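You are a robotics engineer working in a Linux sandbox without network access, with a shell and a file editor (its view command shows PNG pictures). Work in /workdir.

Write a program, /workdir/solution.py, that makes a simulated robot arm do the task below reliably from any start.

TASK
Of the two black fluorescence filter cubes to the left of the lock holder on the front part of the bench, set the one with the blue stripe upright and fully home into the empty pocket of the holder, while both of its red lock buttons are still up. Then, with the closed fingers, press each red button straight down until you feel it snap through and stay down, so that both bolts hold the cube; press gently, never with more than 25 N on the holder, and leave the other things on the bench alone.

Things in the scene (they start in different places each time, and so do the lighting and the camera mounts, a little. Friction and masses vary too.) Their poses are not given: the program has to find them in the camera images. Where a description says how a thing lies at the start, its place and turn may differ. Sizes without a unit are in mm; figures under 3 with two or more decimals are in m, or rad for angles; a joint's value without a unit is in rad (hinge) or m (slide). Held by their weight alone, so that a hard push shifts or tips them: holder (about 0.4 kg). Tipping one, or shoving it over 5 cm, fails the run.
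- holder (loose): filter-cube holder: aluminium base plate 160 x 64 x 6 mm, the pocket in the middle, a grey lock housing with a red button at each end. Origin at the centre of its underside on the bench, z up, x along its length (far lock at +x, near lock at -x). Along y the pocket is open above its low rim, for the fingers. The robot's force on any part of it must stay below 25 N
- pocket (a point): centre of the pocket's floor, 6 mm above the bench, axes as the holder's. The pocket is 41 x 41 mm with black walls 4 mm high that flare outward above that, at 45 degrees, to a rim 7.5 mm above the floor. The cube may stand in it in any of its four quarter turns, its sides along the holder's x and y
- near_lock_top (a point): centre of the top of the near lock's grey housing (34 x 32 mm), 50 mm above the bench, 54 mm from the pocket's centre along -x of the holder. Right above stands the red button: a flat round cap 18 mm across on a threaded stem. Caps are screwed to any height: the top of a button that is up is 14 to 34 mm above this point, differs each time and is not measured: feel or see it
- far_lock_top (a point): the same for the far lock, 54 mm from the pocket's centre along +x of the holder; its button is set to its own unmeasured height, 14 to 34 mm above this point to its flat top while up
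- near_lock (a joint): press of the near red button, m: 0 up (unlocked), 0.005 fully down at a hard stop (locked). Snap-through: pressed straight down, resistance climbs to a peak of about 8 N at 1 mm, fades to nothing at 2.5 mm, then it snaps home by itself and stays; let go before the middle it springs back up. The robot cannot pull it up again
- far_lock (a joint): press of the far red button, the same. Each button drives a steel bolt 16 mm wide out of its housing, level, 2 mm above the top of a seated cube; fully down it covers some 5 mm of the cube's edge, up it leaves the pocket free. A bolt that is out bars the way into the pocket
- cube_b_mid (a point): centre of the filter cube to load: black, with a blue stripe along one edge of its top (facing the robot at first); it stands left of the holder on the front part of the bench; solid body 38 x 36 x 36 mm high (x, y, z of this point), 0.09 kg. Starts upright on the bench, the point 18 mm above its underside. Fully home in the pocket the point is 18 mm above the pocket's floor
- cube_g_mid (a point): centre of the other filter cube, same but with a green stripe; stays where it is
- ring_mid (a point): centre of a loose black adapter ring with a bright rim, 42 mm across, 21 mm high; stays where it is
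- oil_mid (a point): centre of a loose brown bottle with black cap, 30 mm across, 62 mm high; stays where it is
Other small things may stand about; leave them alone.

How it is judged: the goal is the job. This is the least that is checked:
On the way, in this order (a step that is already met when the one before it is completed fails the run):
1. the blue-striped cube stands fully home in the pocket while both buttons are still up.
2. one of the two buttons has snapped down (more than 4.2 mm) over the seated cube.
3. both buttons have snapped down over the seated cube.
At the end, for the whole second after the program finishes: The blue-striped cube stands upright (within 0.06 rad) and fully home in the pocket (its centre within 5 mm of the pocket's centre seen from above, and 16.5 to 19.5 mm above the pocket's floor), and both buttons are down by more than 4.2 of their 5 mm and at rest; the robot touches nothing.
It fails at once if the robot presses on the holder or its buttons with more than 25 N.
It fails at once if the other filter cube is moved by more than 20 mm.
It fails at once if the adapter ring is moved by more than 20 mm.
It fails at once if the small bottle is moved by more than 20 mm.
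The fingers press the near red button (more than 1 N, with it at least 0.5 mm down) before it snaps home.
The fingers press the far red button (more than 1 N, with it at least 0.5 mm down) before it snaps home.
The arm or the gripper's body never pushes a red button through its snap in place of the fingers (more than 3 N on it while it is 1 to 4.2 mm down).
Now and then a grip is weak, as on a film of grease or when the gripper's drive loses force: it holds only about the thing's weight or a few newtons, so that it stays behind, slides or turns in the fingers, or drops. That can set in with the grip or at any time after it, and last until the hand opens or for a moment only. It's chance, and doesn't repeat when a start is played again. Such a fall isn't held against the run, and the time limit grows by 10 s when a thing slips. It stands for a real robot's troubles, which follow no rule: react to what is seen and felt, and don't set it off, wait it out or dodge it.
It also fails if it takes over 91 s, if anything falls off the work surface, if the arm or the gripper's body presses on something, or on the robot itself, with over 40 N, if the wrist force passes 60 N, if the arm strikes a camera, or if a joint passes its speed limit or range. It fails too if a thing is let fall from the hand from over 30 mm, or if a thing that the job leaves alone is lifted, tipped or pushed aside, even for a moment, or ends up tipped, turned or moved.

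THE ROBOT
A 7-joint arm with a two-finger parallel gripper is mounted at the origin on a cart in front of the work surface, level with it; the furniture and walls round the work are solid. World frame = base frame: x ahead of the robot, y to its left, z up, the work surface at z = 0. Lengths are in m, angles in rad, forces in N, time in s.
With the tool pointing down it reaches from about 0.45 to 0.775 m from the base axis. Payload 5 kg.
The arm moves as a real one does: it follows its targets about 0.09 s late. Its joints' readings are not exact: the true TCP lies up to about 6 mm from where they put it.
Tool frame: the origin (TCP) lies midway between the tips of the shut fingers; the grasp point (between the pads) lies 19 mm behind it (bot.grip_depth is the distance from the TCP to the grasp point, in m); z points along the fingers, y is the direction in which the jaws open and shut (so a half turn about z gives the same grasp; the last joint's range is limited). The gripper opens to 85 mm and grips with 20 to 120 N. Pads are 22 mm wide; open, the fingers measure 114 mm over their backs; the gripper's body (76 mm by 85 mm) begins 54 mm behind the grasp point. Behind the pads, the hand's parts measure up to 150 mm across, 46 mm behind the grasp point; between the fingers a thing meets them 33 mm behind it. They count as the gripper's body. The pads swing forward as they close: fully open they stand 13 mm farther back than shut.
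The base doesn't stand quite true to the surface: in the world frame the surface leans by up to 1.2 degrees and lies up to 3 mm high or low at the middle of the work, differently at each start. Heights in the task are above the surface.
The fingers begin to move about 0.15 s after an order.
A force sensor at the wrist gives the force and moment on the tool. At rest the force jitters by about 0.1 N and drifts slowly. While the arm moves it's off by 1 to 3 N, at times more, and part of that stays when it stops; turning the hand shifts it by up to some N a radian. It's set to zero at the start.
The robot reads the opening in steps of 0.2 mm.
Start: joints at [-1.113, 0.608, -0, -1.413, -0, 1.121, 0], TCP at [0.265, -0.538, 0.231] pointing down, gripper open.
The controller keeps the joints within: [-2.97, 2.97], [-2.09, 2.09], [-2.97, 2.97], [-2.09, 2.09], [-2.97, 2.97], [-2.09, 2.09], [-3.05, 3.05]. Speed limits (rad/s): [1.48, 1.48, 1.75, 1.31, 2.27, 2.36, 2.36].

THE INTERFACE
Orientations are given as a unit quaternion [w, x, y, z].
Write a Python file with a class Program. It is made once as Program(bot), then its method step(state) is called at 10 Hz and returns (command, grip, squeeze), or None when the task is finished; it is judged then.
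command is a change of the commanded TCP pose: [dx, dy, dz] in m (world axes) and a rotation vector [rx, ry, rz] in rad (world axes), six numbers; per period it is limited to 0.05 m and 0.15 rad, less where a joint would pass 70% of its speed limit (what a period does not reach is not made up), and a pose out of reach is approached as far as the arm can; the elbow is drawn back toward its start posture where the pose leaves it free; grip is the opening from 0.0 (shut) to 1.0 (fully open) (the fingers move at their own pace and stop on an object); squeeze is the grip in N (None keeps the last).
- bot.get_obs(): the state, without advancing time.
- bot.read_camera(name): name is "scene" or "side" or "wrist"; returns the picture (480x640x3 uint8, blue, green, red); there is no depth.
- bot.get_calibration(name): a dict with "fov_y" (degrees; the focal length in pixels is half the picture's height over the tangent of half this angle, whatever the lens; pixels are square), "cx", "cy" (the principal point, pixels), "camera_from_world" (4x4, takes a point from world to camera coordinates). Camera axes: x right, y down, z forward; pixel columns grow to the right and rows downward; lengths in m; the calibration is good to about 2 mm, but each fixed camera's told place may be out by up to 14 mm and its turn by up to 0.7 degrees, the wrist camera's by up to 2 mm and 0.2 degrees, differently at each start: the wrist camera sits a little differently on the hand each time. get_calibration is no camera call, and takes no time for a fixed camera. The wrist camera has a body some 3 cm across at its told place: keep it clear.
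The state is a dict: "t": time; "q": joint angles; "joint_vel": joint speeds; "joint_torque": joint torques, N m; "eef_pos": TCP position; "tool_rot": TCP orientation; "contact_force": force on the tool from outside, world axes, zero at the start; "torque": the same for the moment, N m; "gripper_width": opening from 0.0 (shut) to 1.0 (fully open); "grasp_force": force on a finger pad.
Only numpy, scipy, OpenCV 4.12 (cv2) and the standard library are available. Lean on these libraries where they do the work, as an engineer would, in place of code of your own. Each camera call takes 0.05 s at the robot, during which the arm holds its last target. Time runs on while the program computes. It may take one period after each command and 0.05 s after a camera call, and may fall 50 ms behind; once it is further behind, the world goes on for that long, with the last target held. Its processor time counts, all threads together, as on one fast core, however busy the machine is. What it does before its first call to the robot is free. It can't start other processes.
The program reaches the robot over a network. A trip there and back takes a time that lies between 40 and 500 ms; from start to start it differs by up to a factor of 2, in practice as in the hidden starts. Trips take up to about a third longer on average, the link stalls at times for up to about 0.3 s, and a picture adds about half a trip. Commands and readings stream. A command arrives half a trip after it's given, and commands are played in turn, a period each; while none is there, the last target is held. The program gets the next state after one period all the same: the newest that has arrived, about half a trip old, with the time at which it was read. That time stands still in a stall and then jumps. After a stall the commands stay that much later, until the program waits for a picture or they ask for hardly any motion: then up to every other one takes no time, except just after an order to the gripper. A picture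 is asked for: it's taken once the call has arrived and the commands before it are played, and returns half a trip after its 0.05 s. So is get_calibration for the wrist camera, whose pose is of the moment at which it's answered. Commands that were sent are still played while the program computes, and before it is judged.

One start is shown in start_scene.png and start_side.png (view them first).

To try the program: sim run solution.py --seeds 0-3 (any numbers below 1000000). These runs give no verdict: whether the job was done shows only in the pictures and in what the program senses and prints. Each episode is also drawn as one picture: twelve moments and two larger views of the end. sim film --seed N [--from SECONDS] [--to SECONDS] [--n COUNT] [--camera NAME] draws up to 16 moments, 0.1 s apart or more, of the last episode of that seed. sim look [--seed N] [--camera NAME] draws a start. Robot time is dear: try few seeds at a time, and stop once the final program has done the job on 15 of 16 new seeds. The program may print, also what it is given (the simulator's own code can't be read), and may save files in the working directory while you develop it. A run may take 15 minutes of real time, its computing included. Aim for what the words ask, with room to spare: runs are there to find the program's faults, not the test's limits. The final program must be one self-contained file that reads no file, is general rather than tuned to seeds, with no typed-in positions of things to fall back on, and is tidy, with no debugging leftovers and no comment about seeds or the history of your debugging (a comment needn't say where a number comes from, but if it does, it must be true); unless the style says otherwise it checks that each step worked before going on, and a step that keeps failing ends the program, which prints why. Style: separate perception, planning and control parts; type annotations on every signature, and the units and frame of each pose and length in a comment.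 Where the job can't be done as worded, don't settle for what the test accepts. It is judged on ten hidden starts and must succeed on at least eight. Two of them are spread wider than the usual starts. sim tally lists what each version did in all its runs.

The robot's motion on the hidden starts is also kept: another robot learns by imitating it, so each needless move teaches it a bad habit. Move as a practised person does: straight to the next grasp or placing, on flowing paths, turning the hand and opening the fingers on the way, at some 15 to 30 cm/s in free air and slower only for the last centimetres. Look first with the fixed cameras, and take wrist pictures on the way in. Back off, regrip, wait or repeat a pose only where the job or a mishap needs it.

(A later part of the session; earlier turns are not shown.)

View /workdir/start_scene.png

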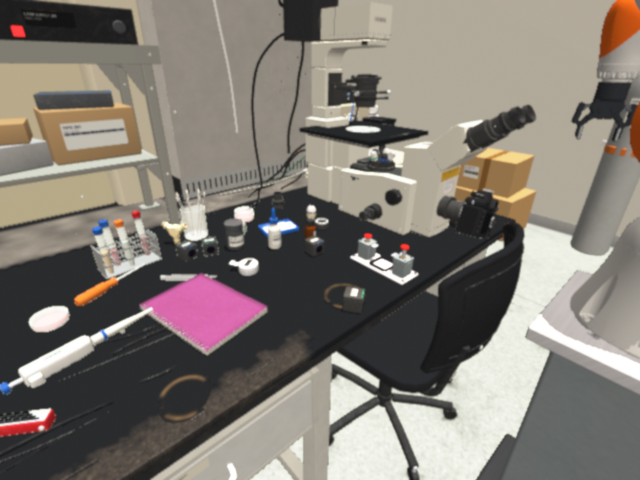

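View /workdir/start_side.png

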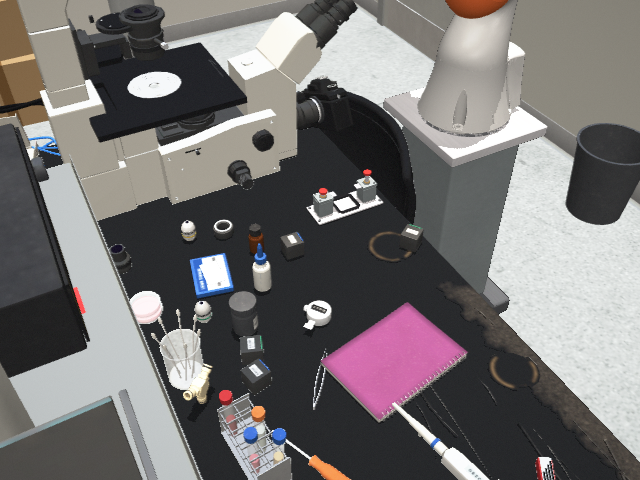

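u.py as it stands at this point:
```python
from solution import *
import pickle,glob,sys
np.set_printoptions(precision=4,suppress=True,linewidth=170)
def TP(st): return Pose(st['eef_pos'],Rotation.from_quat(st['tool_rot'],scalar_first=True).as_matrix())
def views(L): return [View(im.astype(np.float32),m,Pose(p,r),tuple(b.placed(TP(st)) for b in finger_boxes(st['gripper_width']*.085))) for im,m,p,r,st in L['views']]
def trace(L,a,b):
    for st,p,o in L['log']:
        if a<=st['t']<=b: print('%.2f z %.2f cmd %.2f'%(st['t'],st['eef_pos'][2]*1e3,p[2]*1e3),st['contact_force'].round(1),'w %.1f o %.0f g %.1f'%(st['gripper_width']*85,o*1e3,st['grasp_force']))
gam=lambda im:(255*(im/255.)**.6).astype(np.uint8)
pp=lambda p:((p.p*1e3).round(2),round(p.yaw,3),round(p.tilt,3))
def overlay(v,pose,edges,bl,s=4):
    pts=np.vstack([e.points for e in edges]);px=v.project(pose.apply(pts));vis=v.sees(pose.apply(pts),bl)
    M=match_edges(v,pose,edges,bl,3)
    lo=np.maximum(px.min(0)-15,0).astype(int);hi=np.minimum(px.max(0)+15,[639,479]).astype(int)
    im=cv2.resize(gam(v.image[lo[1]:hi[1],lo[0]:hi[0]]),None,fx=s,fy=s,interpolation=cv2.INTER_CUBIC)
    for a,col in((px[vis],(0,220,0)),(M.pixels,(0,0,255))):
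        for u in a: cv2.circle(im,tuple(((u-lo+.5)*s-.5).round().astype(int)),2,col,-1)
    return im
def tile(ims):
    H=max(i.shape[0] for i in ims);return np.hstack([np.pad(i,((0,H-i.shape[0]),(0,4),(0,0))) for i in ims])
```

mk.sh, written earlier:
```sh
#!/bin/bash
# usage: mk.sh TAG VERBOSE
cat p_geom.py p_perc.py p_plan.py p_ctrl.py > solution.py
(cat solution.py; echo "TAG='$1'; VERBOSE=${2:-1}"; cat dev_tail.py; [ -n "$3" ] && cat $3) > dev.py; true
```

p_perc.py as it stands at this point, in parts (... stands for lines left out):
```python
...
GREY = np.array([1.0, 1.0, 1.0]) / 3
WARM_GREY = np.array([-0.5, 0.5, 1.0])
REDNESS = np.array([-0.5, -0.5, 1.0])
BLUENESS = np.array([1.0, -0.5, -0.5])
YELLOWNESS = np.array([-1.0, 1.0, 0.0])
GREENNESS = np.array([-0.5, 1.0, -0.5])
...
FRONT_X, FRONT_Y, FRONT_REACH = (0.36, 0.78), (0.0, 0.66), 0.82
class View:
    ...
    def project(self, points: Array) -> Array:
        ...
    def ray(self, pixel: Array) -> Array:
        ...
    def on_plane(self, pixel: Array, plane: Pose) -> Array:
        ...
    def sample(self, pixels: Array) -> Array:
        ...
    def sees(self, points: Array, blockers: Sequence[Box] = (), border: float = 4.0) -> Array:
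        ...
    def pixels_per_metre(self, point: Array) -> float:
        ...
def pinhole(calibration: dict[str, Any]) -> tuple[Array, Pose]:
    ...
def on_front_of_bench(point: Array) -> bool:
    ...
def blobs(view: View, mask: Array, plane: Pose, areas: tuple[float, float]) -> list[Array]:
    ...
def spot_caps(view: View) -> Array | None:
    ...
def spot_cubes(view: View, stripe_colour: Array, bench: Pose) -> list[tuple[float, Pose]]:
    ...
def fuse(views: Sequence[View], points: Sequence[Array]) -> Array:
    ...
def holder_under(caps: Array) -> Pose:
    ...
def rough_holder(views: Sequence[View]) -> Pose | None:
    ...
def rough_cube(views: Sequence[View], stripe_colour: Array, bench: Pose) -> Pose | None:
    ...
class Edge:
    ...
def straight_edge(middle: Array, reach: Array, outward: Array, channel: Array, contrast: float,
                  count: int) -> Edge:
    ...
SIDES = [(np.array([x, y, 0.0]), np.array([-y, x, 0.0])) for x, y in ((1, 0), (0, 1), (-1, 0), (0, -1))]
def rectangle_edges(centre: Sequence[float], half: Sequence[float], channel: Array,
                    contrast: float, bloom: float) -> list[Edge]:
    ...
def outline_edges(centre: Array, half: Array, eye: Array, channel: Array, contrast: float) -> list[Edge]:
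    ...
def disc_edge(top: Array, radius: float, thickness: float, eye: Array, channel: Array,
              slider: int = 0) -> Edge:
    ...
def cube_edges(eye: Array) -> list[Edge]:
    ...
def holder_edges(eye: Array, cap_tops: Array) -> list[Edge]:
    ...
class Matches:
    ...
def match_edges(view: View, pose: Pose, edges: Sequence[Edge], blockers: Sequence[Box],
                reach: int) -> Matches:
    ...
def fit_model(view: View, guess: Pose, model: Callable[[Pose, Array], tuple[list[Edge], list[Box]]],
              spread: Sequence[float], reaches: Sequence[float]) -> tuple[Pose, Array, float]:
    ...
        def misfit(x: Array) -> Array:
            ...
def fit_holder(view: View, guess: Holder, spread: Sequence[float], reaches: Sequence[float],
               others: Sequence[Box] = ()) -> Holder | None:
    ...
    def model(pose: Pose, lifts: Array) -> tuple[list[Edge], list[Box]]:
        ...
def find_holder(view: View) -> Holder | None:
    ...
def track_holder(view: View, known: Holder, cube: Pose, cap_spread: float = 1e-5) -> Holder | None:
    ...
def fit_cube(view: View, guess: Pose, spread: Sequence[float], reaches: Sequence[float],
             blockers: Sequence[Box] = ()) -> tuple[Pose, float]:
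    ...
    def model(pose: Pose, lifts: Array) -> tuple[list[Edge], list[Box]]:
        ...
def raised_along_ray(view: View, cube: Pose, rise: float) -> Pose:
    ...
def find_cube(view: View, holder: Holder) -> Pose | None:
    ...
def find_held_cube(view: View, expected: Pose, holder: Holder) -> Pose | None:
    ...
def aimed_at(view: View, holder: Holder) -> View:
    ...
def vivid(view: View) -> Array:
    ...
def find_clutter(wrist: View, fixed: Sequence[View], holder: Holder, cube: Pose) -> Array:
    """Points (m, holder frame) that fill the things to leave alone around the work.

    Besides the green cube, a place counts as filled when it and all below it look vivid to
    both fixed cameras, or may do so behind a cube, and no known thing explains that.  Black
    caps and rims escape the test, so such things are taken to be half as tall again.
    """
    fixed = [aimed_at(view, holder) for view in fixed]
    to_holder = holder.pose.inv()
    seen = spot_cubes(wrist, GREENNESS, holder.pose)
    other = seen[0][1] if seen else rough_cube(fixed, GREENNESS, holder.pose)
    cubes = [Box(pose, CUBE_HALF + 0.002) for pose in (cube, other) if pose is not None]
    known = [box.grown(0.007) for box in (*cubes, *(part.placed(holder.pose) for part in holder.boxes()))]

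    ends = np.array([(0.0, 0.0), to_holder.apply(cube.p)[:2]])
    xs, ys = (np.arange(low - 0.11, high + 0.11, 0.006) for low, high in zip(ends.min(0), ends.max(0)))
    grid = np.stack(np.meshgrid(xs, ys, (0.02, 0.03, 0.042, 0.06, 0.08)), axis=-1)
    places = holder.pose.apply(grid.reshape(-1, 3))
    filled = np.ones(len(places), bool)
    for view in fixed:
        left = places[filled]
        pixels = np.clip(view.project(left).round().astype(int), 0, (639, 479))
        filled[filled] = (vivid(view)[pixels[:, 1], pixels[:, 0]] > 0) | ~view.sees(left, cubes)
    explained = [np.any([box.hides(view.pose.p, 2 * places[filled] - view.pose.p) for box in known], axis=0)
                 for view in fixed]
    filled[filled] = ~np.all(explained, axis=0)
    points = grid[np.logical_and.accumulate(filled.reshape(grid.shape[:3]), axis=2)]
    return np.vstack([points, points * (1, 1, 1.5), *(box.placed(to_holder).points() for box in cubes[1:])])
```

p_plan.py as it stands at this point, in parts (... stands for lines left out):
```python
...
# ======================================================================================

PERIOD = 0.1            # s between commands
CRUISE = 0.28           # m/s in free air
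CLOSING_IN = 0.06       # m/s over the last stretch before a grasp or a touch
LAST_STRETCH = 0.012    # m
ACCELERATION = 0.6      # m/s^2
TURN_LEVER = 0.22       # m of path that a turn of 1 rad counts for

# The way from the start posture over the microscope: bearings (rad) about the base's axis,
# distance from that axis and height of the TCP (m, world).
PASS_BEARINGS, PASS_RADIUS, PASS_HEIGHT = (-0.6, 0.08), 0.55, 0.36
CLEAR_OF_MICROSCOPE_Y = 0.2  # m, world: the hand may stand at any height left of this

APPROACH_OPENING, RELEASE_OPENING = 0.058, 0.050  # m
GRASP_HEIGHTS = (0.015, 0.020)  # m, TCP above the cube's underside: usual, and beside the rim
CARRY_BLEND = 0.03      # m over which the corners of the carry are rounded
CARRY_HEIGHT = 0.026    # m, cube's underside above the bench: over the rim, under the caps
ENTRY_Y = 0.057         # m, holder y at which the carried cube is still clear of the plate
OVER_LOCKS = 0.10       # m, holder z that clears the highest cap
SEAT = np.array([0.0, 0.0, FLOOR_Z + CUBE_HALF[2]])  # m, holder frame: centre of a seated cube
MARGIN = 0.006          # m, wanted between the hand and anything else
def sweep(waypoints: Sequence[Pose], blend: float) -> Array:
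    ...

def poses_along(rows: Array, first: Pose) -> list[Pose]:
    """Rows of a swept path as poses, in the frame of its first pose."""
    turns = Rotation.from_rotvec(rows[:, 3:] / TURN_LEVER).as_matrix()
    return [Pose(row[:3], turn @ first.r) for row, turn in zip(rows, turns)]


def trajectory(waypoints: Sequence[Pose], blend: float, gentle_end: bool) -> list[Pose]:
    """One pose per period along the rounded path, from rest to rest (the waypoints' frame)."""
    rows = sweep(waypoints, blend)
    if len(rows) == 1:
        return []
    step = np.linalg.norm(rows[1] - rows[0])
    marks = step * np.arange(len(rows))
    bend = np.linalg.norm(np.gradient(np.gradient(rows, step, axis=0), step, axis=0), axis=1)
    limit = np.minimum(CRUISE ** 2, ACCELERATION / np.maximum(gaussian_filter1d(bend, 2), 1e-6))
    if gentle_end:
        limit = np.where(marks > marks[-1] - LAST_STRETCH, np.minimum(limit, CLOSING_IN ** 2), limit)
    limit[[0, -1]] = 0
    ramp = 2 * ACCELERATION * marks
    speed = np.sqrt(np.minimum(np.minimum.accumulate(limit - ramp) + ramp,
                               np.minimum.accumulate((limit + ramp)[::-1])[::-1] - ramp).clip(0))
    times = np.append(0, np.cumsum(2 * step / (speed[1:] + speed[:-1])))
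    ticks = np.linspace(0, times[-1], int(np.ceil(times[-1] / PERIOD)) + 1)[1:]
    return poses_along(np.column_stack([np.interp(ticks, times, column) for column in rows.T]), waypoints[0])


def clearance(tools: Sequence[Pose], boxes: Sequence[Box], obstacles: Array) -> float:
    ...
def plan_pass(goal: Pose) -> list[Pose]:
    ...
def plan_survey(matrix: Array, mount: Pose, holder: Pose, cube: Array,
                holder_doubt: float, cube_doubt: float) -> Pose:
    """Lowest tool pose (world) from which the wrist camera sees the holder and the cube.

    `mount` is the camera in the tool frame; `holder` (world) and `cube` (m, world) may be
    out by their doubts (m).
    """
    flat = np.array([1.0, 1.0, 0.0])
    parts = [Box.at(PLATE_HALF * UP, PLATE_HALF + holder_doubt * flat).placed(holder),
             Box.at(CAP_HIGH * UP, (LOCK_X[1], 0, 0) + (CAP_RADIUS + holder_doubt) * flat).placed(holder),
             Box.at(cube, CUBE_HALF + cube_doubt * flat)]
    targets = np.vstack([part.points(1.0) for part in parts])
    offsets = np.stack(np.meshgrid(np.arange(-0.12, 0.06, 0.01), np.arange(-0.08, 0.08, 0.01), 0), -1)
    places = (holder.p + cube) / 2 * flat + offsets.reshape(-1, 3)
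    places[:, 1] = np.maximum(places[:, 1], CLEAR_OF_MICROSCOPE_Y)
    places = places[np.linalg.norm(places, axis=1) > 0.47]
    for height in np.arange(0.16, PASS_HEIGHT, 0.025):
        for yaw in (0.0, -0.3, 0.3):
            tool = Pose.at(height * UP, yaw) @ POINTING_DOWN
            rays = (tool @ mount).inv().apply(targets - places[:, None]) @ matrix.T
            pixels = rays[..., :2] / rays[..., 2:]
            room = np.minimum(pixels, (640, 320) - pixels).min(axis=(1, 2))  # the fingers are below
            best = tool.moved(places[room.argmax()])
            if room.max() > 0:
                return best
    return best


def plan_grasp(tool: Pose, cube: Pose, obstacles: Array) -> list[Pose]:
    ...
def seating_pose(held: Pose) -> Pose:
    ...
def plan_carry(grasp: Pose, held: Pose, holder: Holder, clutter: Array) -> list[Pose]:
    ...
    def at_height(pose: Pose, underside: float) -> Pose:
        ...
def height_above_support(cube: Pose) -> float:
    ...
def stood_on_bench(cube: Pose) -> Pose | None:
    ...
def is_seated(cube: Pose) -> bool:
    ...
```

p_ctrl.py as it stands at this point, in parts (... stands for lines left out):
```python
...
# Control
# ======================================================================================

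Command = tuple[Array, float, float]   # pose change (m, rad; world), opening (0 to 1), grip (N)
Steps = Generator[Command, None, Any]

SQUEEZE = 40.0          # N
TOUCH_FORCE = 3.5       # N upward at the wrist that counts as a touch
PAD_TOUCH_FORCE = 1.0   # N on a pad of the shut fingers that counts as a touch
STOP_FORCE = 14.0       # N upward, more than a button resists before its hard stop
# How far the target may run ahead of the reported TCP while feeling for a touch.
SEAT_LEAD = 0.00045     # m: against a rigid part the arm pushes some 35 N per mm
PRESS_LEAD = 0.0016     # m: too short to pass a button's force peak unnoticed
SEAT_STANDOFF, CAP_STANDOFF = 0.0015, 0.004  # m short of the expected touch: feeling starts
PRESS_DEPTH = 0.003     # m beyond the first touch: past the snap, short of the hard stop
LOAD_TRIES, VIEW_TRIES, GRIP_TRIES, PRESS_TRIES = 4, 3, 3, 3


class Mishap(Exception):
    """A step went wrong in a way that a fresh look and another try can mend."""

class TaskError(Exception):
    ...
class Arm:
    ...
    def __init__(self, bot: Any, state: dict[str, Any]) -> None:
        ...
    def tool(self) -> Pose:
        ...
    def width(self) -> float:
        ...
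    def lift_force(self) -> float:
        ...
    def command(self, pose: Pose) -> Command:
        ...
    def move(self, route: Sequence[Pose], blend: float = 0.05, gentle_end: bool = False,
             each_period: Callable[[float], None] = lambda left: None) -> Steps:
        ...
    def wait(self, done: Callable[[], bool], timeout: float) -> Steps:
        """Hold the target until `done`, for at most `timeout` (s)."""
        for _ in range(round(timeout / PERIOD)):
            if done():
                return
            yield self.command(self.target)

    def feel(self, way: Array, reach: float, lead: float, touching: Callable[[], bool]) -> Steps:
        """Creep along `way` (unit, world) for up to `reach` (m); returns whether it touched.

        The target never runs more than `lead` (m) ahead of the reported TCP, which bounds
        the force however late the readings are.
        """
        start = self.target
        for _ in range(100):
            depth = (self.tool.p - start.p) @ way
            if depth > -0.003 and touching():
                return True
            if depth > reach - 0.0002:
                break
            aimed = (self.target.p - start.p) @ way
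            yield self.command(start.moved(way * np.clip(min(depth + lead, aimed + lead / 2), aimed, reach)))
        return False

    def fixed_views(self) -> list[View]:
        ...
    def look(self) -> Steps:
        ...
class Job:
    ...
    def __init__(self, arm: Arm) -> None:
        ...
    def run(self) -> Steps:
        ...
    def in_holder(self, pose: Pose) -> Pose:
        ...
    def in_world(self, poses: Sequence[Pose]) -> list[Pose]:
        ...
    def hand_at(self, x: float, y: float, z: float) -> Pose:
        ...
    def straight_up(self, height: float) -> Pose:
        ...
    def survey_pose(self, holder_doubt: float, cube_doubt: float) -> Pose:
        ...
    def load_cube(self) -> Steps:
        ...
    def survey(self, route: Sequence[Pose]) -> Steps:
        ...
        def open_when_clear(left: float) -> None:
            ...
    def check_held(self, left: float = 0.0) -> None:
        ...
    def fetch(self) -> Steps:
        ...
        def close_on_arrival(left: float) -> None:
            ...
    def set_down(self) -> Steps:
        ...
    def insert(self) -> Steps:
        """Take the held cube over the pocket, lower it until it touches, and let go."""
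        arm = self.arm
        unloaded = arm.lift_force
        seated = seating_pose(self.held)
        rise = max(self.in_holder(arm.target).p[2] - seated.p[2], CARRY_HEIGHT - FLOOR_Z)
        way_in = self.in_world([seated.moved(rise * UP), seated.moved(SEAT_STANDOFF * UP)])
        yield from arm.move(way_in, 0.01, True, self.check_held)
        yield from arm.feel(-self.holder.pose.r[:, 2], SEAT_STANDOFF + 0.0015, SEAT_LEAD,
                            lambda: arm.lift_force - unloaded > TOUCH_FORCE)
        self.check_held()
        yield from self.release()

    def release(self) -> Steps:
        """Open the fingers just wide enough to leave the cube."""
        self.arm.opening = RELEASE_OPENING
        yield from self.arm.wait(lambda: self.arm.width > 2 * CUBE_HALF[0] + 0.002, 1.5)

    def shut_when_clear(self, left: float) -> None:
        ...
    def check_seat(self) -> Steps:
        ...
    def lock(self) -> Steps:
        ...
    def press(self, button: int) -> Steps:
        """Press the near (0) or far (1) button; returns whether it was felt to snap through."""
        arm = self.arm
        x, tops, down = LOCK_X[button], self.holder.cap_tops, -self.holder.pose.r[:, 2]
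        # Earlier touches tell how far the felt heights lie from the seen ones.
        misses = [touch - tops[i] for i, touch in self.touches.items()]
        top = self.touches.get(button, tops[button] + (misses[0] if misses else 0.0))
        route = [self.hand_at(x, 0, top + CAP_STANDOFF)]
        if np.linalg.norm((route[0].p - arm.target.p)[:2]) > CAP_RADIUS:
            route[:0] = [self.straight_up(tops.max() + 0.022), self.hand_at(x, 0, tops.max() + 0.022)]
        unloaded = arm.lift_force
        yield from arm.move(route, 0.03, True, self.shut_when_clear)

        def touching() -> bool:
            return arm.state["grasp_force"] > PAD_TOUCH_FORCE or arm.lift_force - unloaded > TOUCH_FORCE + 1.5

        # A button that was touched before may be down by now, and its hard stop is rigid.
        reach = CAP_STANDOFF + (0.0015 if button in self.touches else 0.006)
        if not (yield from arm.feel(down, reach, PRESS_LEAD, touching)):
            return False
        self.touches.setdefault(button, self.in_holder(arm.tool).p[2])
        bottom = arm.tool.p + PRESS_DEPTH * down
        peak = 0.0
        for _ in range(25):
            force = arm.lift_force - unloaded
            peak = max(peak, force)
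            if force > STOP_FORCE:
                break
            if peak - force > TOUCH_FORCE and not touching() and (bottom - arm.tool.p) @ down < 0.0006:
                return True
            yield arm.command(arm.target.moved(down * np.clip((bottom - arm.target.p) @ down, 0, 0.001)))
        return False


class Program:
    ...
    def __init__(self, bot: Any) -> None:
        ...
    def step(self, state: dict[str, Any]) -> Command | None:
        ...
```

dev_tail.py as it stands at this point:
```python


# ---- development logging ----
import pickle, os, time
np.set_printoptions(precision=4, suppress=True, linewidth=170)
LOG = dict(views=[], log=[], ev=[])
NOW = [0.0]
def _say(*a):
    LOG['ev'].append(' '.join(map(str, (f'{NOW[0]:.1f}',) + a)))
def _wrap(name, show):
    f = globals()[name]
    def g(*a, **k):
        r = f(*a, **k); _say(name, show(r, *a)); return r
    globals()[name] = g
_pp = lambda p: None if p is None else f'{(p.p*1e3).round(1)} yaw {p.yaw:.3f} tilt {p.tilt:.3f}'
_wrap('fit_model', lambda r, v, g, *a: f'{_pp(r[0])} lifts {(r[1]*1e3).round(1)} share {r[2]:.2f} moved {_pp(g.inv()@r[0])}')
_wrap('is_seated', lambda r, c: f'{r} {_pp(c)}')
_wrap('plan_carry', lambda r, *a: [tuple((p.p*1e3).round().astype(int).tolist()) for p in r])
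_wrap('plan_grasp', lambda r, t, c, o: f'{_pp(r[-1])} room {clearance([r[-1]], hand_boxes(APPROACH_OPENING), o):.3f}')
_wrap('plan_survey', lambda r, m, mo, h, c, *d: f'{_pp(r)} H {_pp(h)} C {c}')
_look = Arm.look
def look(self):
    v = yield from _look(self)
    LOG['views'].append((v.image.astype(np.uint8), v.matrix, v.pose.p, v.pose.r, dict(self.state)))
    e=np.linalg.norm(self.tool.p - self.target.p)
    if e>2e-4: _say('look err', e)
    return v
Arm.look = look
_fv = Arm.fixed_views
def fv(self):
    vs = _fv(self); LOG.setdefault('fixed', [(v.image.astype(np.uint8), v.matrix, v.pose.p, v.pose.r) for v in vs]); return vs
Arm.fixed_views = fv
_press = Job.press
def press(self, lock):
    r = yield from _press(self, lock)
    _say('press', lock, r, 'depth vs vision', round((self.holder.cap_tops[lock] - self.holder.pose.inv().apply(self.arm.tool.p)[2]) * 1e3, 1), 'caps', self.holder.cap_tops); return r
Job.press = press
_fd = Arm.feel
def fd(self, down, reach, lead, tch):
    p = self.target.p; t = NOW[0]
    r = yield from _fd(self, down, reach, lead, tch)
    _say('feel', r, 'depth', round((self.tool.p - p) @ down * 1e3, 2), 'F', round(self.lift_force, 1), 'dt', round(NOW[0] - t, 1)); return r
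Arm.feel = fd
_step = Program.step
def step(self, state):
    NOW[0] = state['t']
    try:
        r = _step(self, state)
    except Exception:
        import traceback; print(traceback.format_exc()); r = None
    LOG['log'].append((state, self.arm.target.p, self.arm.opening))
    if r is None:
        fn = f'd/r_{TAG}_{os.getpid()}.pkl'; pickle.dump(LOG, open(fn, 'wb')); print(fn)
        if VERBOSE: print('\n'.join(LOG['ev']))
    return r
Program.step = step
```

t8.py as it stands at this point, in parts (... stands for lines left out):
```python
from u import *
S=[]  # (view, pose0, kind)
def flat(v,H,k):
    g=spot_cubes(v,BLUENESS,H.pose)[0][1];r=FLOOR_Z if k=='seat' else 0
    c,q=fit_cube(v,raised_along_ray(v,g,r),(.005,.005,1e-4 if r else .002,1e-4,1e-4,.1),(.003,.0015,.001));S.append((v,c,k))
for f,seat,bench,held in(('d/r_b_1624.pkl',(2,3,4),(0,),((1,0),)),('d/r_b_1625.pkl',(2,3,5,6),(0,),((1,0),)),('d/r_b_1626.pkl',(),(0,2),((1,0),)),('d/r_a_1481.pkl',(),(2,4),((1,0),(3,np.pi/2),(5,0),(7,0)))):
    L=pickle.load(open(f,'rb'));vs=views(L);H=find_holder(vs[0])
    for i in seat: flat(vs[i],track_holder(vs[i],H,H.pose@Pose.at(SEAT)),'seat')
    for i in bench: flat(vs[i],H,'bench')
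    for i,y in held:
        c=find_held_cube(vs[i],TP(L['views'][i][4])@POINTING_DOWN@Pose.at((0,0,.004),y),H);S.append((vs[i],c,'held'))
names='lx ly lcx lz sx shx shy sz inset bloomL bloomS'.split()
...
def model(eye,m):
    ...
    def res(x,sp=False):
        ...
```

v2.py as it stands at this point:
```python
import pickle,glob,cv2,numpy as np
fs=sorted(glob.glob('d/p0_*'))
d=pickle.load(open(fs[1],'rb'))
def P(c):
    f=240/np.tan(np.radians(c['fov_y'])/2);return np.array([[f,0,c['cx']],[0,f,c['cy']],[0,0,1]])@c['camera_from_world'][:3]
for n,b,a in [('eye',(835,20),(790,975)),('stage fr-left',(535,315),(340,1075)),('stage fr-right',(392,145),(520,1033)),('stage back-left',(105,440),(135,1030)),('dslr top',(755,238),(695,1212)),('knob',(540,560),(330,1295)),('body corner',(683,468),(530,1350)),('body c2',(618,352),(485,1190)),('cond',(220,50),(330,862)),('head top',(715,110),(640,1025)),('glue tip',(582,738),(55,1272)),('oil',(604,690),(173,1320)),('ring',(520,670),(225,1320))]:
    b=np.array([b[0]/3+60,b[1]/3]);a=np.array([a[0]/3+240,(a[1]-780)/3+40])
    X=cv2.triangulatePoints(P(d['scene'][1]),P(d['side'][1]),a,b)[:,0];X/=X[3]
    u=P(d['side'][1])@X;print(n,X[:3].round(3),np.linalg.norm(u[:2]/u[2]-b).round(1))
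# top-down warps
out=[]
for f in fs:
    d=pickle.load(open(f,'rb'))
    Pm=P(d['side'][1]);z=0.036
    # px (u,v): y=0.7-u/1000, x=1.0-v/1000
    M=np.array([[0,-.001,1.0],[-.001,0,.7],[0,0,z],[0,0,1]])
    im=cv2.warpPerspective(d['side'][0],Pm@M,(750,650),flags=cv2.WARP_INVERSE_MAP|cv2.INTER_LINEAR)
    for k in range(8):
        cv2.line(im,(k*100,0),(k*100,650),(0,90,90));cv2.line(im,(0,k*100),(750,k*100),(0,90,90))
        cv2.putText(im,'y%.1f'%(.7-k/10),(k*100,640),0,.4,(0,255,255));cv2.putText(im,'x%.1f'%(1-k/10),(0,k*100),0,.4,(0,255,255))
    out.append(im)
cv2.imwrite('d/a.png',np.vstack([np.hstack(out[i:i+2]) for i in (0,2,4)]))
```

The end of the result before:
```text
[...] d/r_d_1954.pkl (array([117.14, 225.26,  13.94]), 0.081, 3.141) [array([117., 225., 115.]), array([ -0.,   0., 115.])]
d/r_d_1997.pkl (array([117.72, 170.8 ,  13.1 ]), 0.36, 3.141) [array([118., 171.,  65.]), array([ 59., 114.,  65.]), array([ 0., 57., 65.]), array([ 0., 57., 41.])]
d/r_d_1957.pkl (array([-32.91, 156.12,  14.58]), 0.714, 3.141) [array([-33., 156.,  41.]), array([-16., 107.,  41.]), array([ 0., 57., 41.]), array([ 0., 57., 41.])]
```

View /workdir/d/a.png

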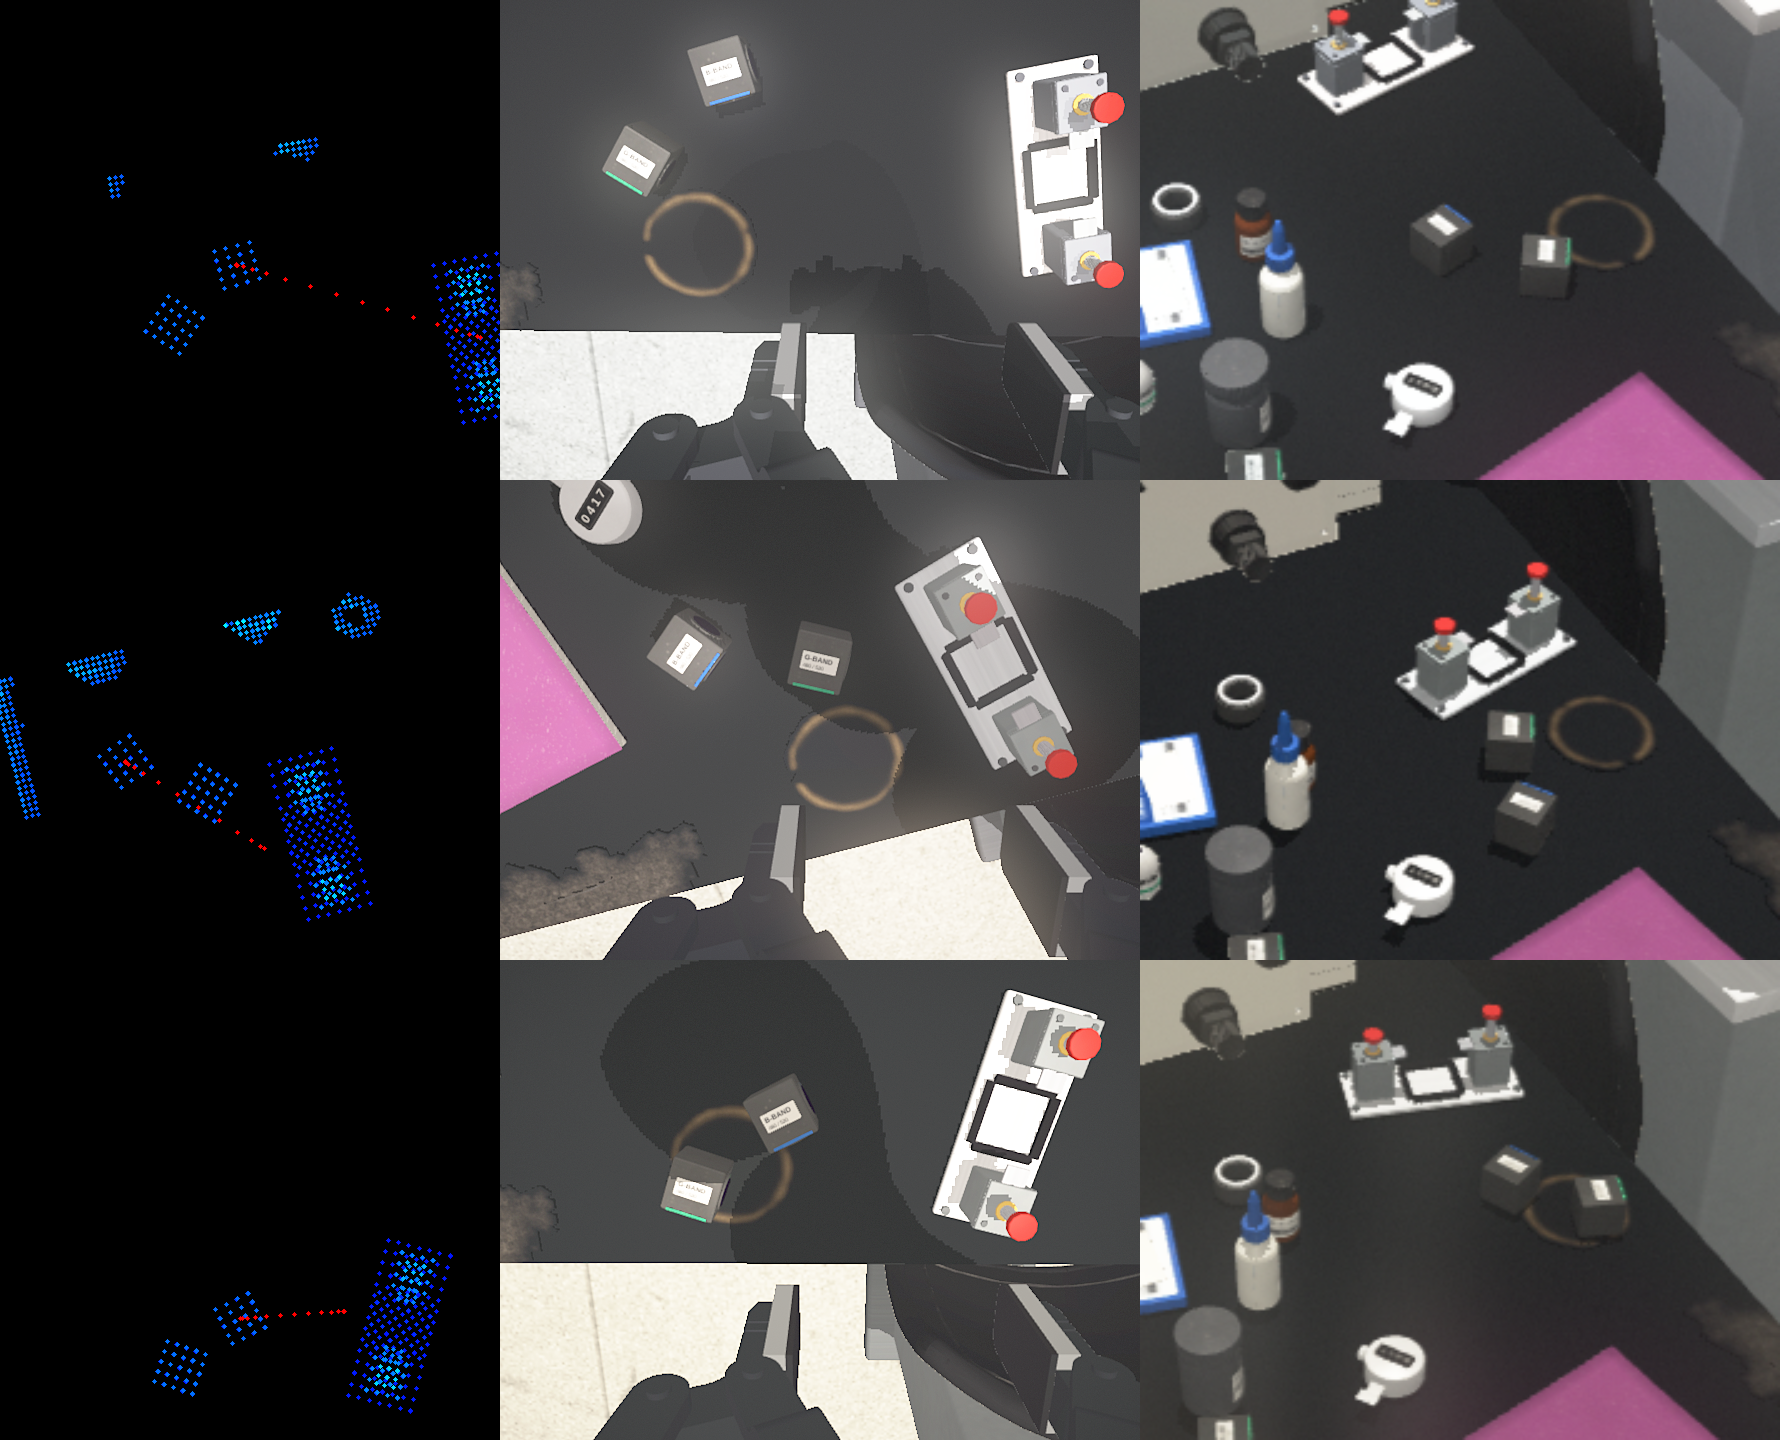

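```bash
cd /workdir; time (seq 100 179 | xargs -P4 -I{} sim look --seed {} --camera side >/dev/null); cat > t10.py <<'E'
from u import *
# reference: a logged run with its side camera aimed by the wrist measurement
L=pickle.load(open('d/r_c_1799.pkl','rb'));H=find_holder(views(L)[0]);ref=aimed_at(View(L['fixed'][0][0].astype(np.float32),L['fixed'][0][1],Pose(*L['fixed'][0][2:])),H)
sift=cv2.SIFT_create();m=np.zeros((480,640),np.uint8);m[130:,100:]=255;m[:300,380:]=0;m[:220,:]=0
k0,d0=sift.detectAndCompute(L['fixed'][0][0],m);out=[]
for s in range(100,180):
    im=cv2.imread(f'pics/look_{s}.png');k,d=sift.detectAndCompute(im,None)
    M=[a for a,b in cv2.BFMatcher().knnMatch(d0,d,k=2) if a.distance<.75*b.distance]
    A,_=cv2.estimateAffinePartial2D(np.float32([k[a.trainIdx].pt for a in M]),np.float32([k0[a.queryIdx].pt for a in M]))
    v=replace(ref,image=cv2.warpAffine(im,A,(640,480)).astype(np.float32));h=rough_holder([v]);c=spot_cubes(v,BLUENESS,Pose.at((0,0,0)))
    if h is None or len(c)!=1: print('odd',s,h and h.p,[(round(a,1),b.p) for a,b in c])
    if h is not None and c: out.append((s,*h.p[:2],h.yaw,*c[0][1].p[:2],c[0][1].yaw,c[0][0]))
o=np.array(out);print(o.min(0),o.max(0));print(o[np.argsort(o[:,2])][:22].round(3));print(o[np.argsort(-o[:,1])][:8].round(3))
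E
python3 t10.py
```

```text

real	1m56.131s
user	0m4.065s
sys	0m1.152s
[ WARN:0@0.931] global loadsave.cpp:275 findDecoder imread_('pics/look_100.png'): can't open/read file: check file path/integrity
Traceback (most recent call last):
  File "/workdir/t10.py", line 7, in <module>
    im=cv2.imread(f'pics/look_{s}.png');k,d=sift.detectAndCompute(im,None)
                                            ~~~~~~~~~~~~~~~~~~~~~^^^^^^^^^
cv2.error: OpenCV(4.12.0) /io/opencv/modules/features2d/src/sift.dispatch.cpp:512: error: (-5:Bad argument) image is empty or has incorrect depth (!=CV_8U) in function 'detectAndCompute'
```

```bash
cd /workdir; ls -t pics | head -5; ls pics | grep -c look; ls pics | grep look | sort -V | tr '\n' ' '; sim look --seed 100 --camera side
```

```text
look_82.png
look_81.png
look_80.png
look_79.png
look_78.png
82
look_1.png look_2.png look_3.png look_4.png look_5.png look_6.png look_7.png look_8.png look_9.png look_10.png look_11.png look_12.png look_13.png look_14.png look_15.png look_16.png look_17.png look_18.png look_19.png look_20.png look_21.png look_22.png look_23.png look_24.png look_25.png look_26.png look_27.png look_28.png look_29.png look_30.png look_31.png look_32.png look_33.png look_34.png look_35.png look_36.png look_37.png look_38.png look_39.png look_40.png look_41.png look_42.png look_43.png look_44.png look_45.png look_46.png look_47.png look_48.png look_49.png look_50.png look_51.png look_52.png look_53.png look_54.png look_55.png look_56.png look_57.png look_58.png look_59.png look_60.png look_61.png look_62.png look_63.png look_64.png look_65.png look_66.png look_67.png look_68.png look_69.png look_70.png look_71.png look_72.png look_73.png look_74.png look_75.png look_76.png look_77.png look_78.png look_79.png look_80.png look_81.png look_82.png picture: /workdir/pics/look_83.png
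```

```bash
cd /workdir; sed -i 's/range(100,180)/range(3,83)/' t10.py; python3 t10.py
```

```text
[ 3.      0.4624  0.0825 -0.3741  0.3921  0.2315 -0.8378 11.7871] [82.      0.6578  0.2593  0.4491  0.6188  0.4546  0.8378 31.3101]
[[ 5.     0.49   0.083 -0.231  0.587  0.283  0.    23.019]
 [45.     0.517  0.095  0.449  0.524  0.279 -0.209 24.536]
 [20.     0.507  0.097 -0.221  0.507  0.268 -0.209 11.798]
 [72.     0.491  0.097  0.155  0.505  0.254  0.489 12.821]
 [50.     0.538  0.101  0.142  0.526  0.406 -0.14  25.328]
 [65.     0.596  0.104  0.053  0.392  0.331  0.    19.687]
 [51.     0.61   0.104 -0.021  0.466  0.302 -0.628 25.75 ]
 [11.     0.481  0.105  0.037  0.472  0.29   0.419 18.278]
 [39.     0.533  0.105  0.099  0.501  0.368 -0.14  27.446]
 [23.     0.547  0.106  0.089  0.448  0.418  0.07  22.065]
 [67.     0.53   0.106 -0.09   0.492  0.382 -0.628 21.77 ]
 [58.     0.555  0.111  0.154  0.459  0.379  0.628 24.913]
 [68.     0.571  0.115  0.305  0.574  0.266  0.349 19.299]
 [19.     0.53   0.116  0.389  0.505  0.292  0.14  21.593]
 [25.     0.477  0.12  -0.128  0.522  0.318 -0.628 23.148]
 [62.     0.615  0.125 -0.018  0.505  0.232  0.349 13.268]
 [49.     0.472  0.125 -0.004  0.544  0.446  0.419 22.797]
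 [30.     0.559  0.127  0.262  0.514  0.433  0.209 27.316]
 [ 6.     0.658  0.129  0.137  0.527  0.353  0.279 18.838]
 [74.     0.584  0.132 -0.114  0.428  0.264 -0.279 25.246]
 [79.     0.558  0.138  0.231  0.607  0.345 -0.14  25.975]
 [64.     0.515  0.141 -0.129  0.594  0.324 -0.349 29.217]]
[[ 6.     0.658  0.129  0.137  0.527  0.353  0.279 18.838]
 [69.     0.644  0.164 -0.088  0.53   0.378 -0.838 25.894]
 [38.     0.636  0.175  0.364  0.48   0.288 -0.14  18.986]
 [47.     0.634  0.143 -0.178  0.519  0.416  0.209 28.511]
 [33.     0.633  0.144 -0.089  0.409  0.341  0.209 23.06 ]
 [48.     0.632  0.23  -0.081  0.442  0.376  0.489 12.057]
 [57.     0.627  0.144 -0.202  0.619  0.306  0.419 18.955]
 [73.     0.625  0.183  0.301  0.43   0.325 -0.279 20.94 ]]
```

```bash
cd /workdir; python3 - <<'E'
s=open('p_perc.py').read()
s=s.replace('''    ends = np.array([(0.0, 0.0), to_holder.apply(cube.p)[:2]])
    xs, ys = (np.arange(low - 0.11, high + 0.11, 0.006) for low, high in zip(ends.min(0), ends.max(0)))
''','''    # The region around the cube and around the holder's left side, from which it goes in.
    ends = np.array([(0.0, 0.11), to_holder.apply(cube.p)[:2]])
    xs, ys = (np.arange(low - 0.11, high + 0.11, 0.006) for low, high in zip(ends.min(0), ends.max(0)))
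''')
open('p_perc.py','w').write(s)

s=open('p_plan.py').read()
s=s.replace('''TURN_LEVER = 0.22 ''','''ELBOW_SPEED = 0.72      # rad/s, well below where the controller cuts a move short
TURN_LEVER = 0.22 ''')
s=s.replace('''def trajectory(waypoints: Sequence[Pose], blend: float, gentle_end: bool) -> list[Pose]:
    """One pose per period along the rounded path, from rest to rest (the waypoints' frame)."""''','''def elbow_angle(positions: Array) -> Array:
    """Bend of the elbow (rad) with the tool pointing down at `positions` (m, world)."""
    shoulder_z, upper_arm, forearm, wrist_to_tcp = 0.36, 0.42, 0.40, 0.30  # m
    span = np.sum((positions + (wrist_to_tcp - shoulder_z) * UP) ** 2, axis=1)
    return np.arccos(np.clip((span - upper_arm ** 2 - forearm ** 2) / (2 * upper_arm * forearm), -1, 0.99))


def trajectory(waypoints: Sequence[Pose], blend: float, gentle_end: bool) -> list[Pose]:
    """One tool pose per period along the rounded path, from rest to rest (all world)."""''')
s=s.replace('''    limit = np.minimum(CRUISE ** 2, ACCELERATION / np.maximum(gaussian_filter1d(bend, 2), 1e-6))
''','''    elbow_rate = np.abs(np.gradient(elbow_angle(rows[:, :3]), step))
    # Limits on the square of the speed: in bends, for the elbow, and at both ends.
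    limit = np.minimum(ACCELERATION / gaussian_filter1d(bend, 2).clip(1e-6),
                       np.minimum(CRUISE, ELBOW_SPEED / elbow_rate.clip(1e-6)) ** 2)
''')
s=s.replace("places = places[np.linalg.norm(places, axis=1) > 0.47]","places = places[np.abs(np.linalg.norm(places, axis=1) - 0.6) < 0.13]  # well within reach")
open('p_plan.py','w').write(s)

s=open('p_ctrl.py').read()
a=s.index('TOUCH_FORCE = 3.5');b=s.index('PRESS_DEPTH =')
s=s[:a]+'''SEAT_GAP = 0.0018       # m over the pocket's floor, inside its walls, at which the cube is let go:
                        # the arm is so stiff that 1 mm too deep would press with some 35 N
TOUCH_FORCE = 5.0       # N upward at the wrist that counts as a touch
PAD_TOUCH_FORCE = 1.0   # N on a pad of the shut fingers that counts as a touch
STOP_FORCE = 14.0       # N upward, more than a button resists before its hard stop
FEEL_LEAD = 0.0016      # m: too short a way to pass a button's force peak unnoticed
CAP_STANDOFF = 0.0025   # m above a cap at which feeling for it starts
'''+s[b:]
s=s.replace('''reach: float, lead: float, touching''','''reach: float, touching''').replace('more than `lead` (m) ahead of the reported TCP, which bounds\n        the force however','more than FEEL_LEAD ahead of the reported TCP, which bounds\n        the overshoot however')
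s=s.replace('''            yield self.command(start.moved(way * np.clip(min(depth + lead, aimed + lead / 2), aimed, reach)))''','''            wanted = min(depth + FEEL_LEAD, aimed + FEEL_LEAD / 2)
            yield self.command(start.moved(way * np.clip(wanted, aimed, reach)))''')
a=s.index('        """Take the held cube over the pocket');b=s.index('    def release')
s=s[:a]+'''        """Take the held cube over the pocket, lower it between the walls, and let go."""
        seated = seating_pose(self.held)
        rise = max(self.in_holder(self.arm.target).p[2] - seated.p[2], CARRY_HEIGHT - FLOOR_Z)
        way_in = self.in_world([seated.moved(rise * UP), seated.moved(SEAT_GAP * UP)])
        yield from self.arm.move(way_in, 0.01, True, self.check_held)
        yield from self.release()

'''+s[b:]
s=s.replace('TOUCH_FORCE + 1.5','TOUCH_FORCE').replace('reach, PRESS_LEAD, touching','reach, touching').replace('if peak - force > TOUCH_FORCE and not','if force < peak / 2 and not')
open('p_ctrl.py','w').write(s)
s=open('dev_tail.py').read()
s=s.replace('reach, lead, tch','reach, tch');open('dev_tail.py','w').write(s)
E
./mk.sh e 0; python3 - <<'E'
from u import *
L=pickle.load(open('d/r_b_1624.pkl','rb'));H=find_holder(views(L)[0]);fx=[aimed_at(View(im.astype(np.float32),m,Pose(p,r)),H) for im,m,p,r in L['fixed']]
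P=[v.matrix@np.c_[v.pose.inv().r,v.pose.inv().p] for v in fx]
for n,b,a in [('eye',(835,20),(790,975)),('stage fr-left',(535,315),(340,1075)),('stage back-left',(105,440),(135,1030)),('knob',(540,560),(330,1295)),('body c2',(618,352),(485,1190)),('head top',(715,110),(640,1025))]:
    b=np.array([b[0]/3+60,b[1]/3]);a=np.array([a[0]/3+240,(a[1]-780)/3+40]);X=cv2.triangulatePoints(P[0],P[1],b,a)[:,0];print(n,X[:3]/X[3])
E
for s in 101 102 103 104 147 148 149 161 162 163; do f=$(sim look --seed $s --camera side | cut -d' ' -f2); python3 -c "
import cv2,numpy as np
a=cv2.imread('$f').astype(int)
print($s,min((np.abs(a-cv2.imread('pics/look_%d.png'%k)).mean(),k) for k in range(3,83))[1])"; done
```

```text
eye [ 0.3231 -0.0519  0.3472]
stage fr-left [0.6328 0.0739 0.2547]
stage back-left [0.9259 0.0672 0.253 ]
knob [0.6442 0.0638 0.0392]
body c2 [ 0.5341 -0.014   0.1467]
head top [ 0.4274 -0.0489  0.3021]
101 6
102 5
103 4
104 7
147 50
148 51
149 52
161 64
162 65
163 66
```

```bash
cd /workdir; sim run dev.py --seeds 148,101,162 ; grep -c . /dev/null; python3 - <<'E'
from u import *
for f in sorted(glob.glob('d/r_e_*')):
    L=pickle.load(open(f,'rb'));print(f);print('\n'.join(e[:150] for e in L['ev']))
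E
```

```text
seed 148: stopped at 10.07 s: the arm or the gripper's body pressed on something with over 40 N (gripper body/arm wrist3 on microscope_c12) (10.07 s, 0.05 s of it while the program computed)
  peaks (forces smoothed over 0.04 s; joint_speed as a share of its limit): {'wrist_N': 43.71, 'joint_speed': 0.41}
seed 101: stopped at 10.79 s: the arm or the gripper's body pressed on something with over 40 N (gripper body/arm wrist3 on microscope_c12) (10.79 s, 0.07 s of it while the program computed)
  peaks (forces smoothed over 0.04 s; joint_speed as a share of its limit): {'wrist_N': 41.47, 'joint_speed': 0.31}
seed 162: stopped at 10.14 s: the arm or the gripper's body pressed on something with over 40 N (arm wrist2 on microscope_c12) (10.14 s, 0.1 s of it while the program computed)
  peaks (forces smoothed over 0.04 s; joint_speed as a share of its limit): {'wrist_N': 9.95, 'joint_speed': 0.37}
seed 101 drawn, picture: /workdir/pics/film_29_101.png
seed 148 drawn, picture: /workdir/pics/film_29_148.png
seed 162 drawn, picture: /workdir/pics/film_29_162.png
3 run
0
```

View /workdir/pics/film_29_162.png

View /workdir/pics/film_29_101.png

```bash
cd /workdir; sim film --seed 148 --from 9.6 --n 4 --camera scene; sim film --seed 162 --from 9.8 --n 4 --camera side
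```

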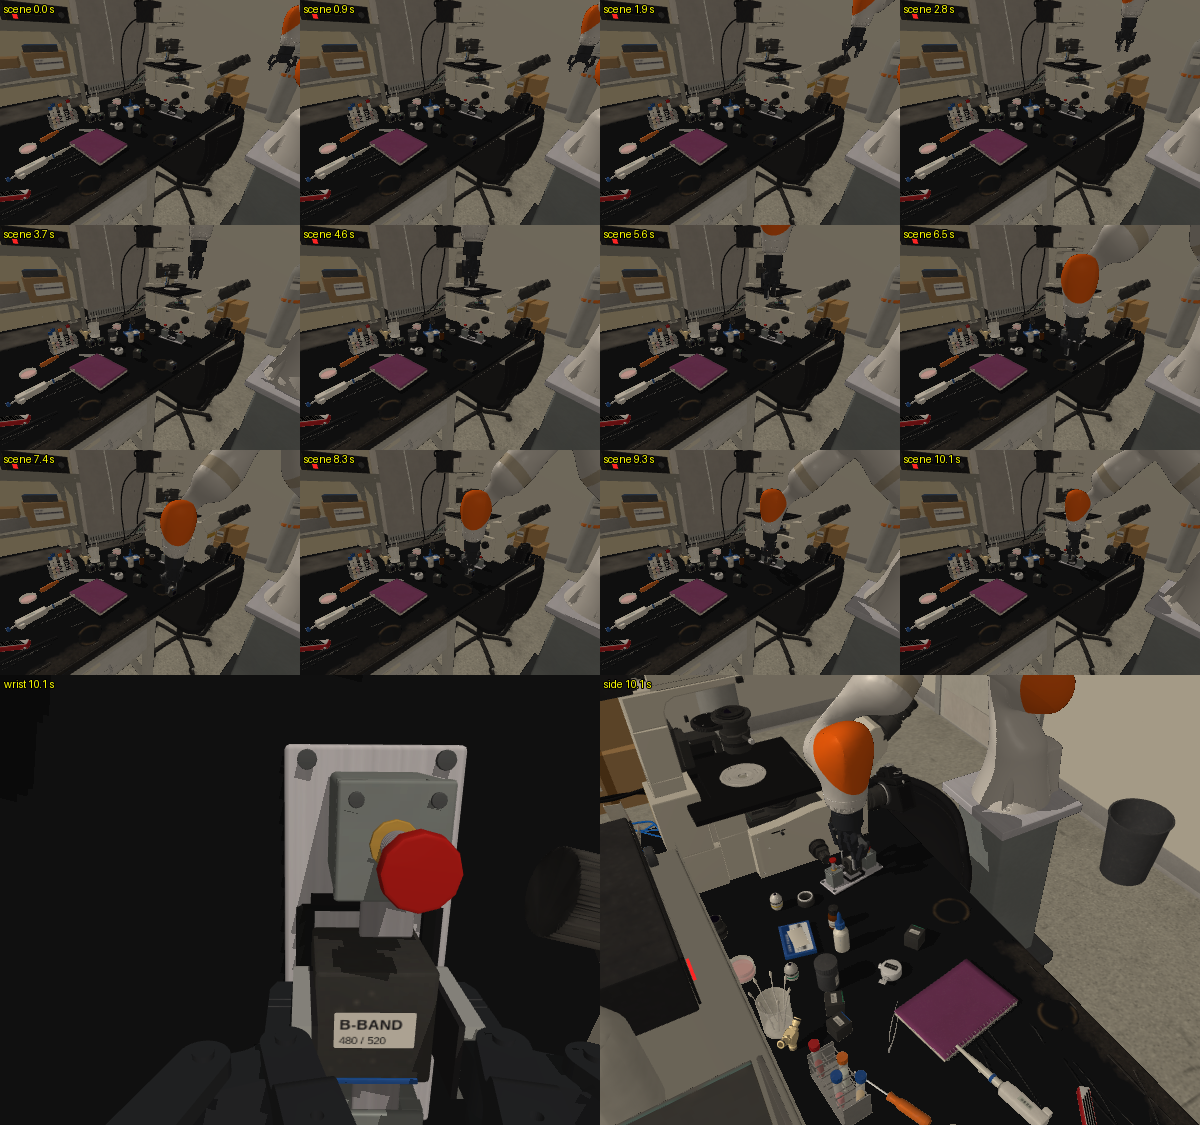

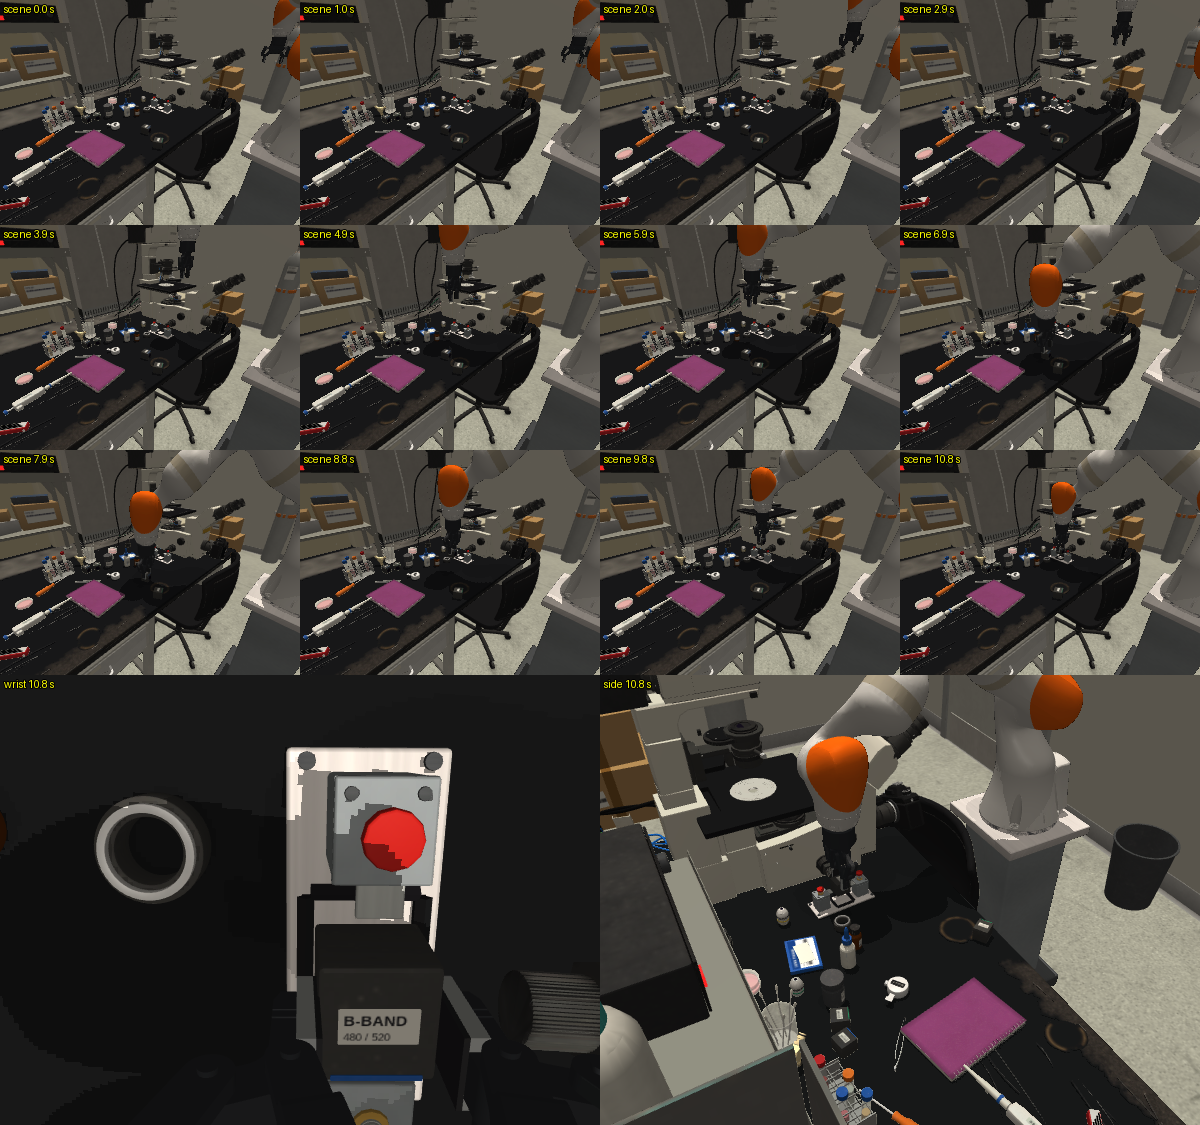

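```text
picture: /workdir/pics/part_0_148.png
picture: /workdir/pics/part_1_162.png
```

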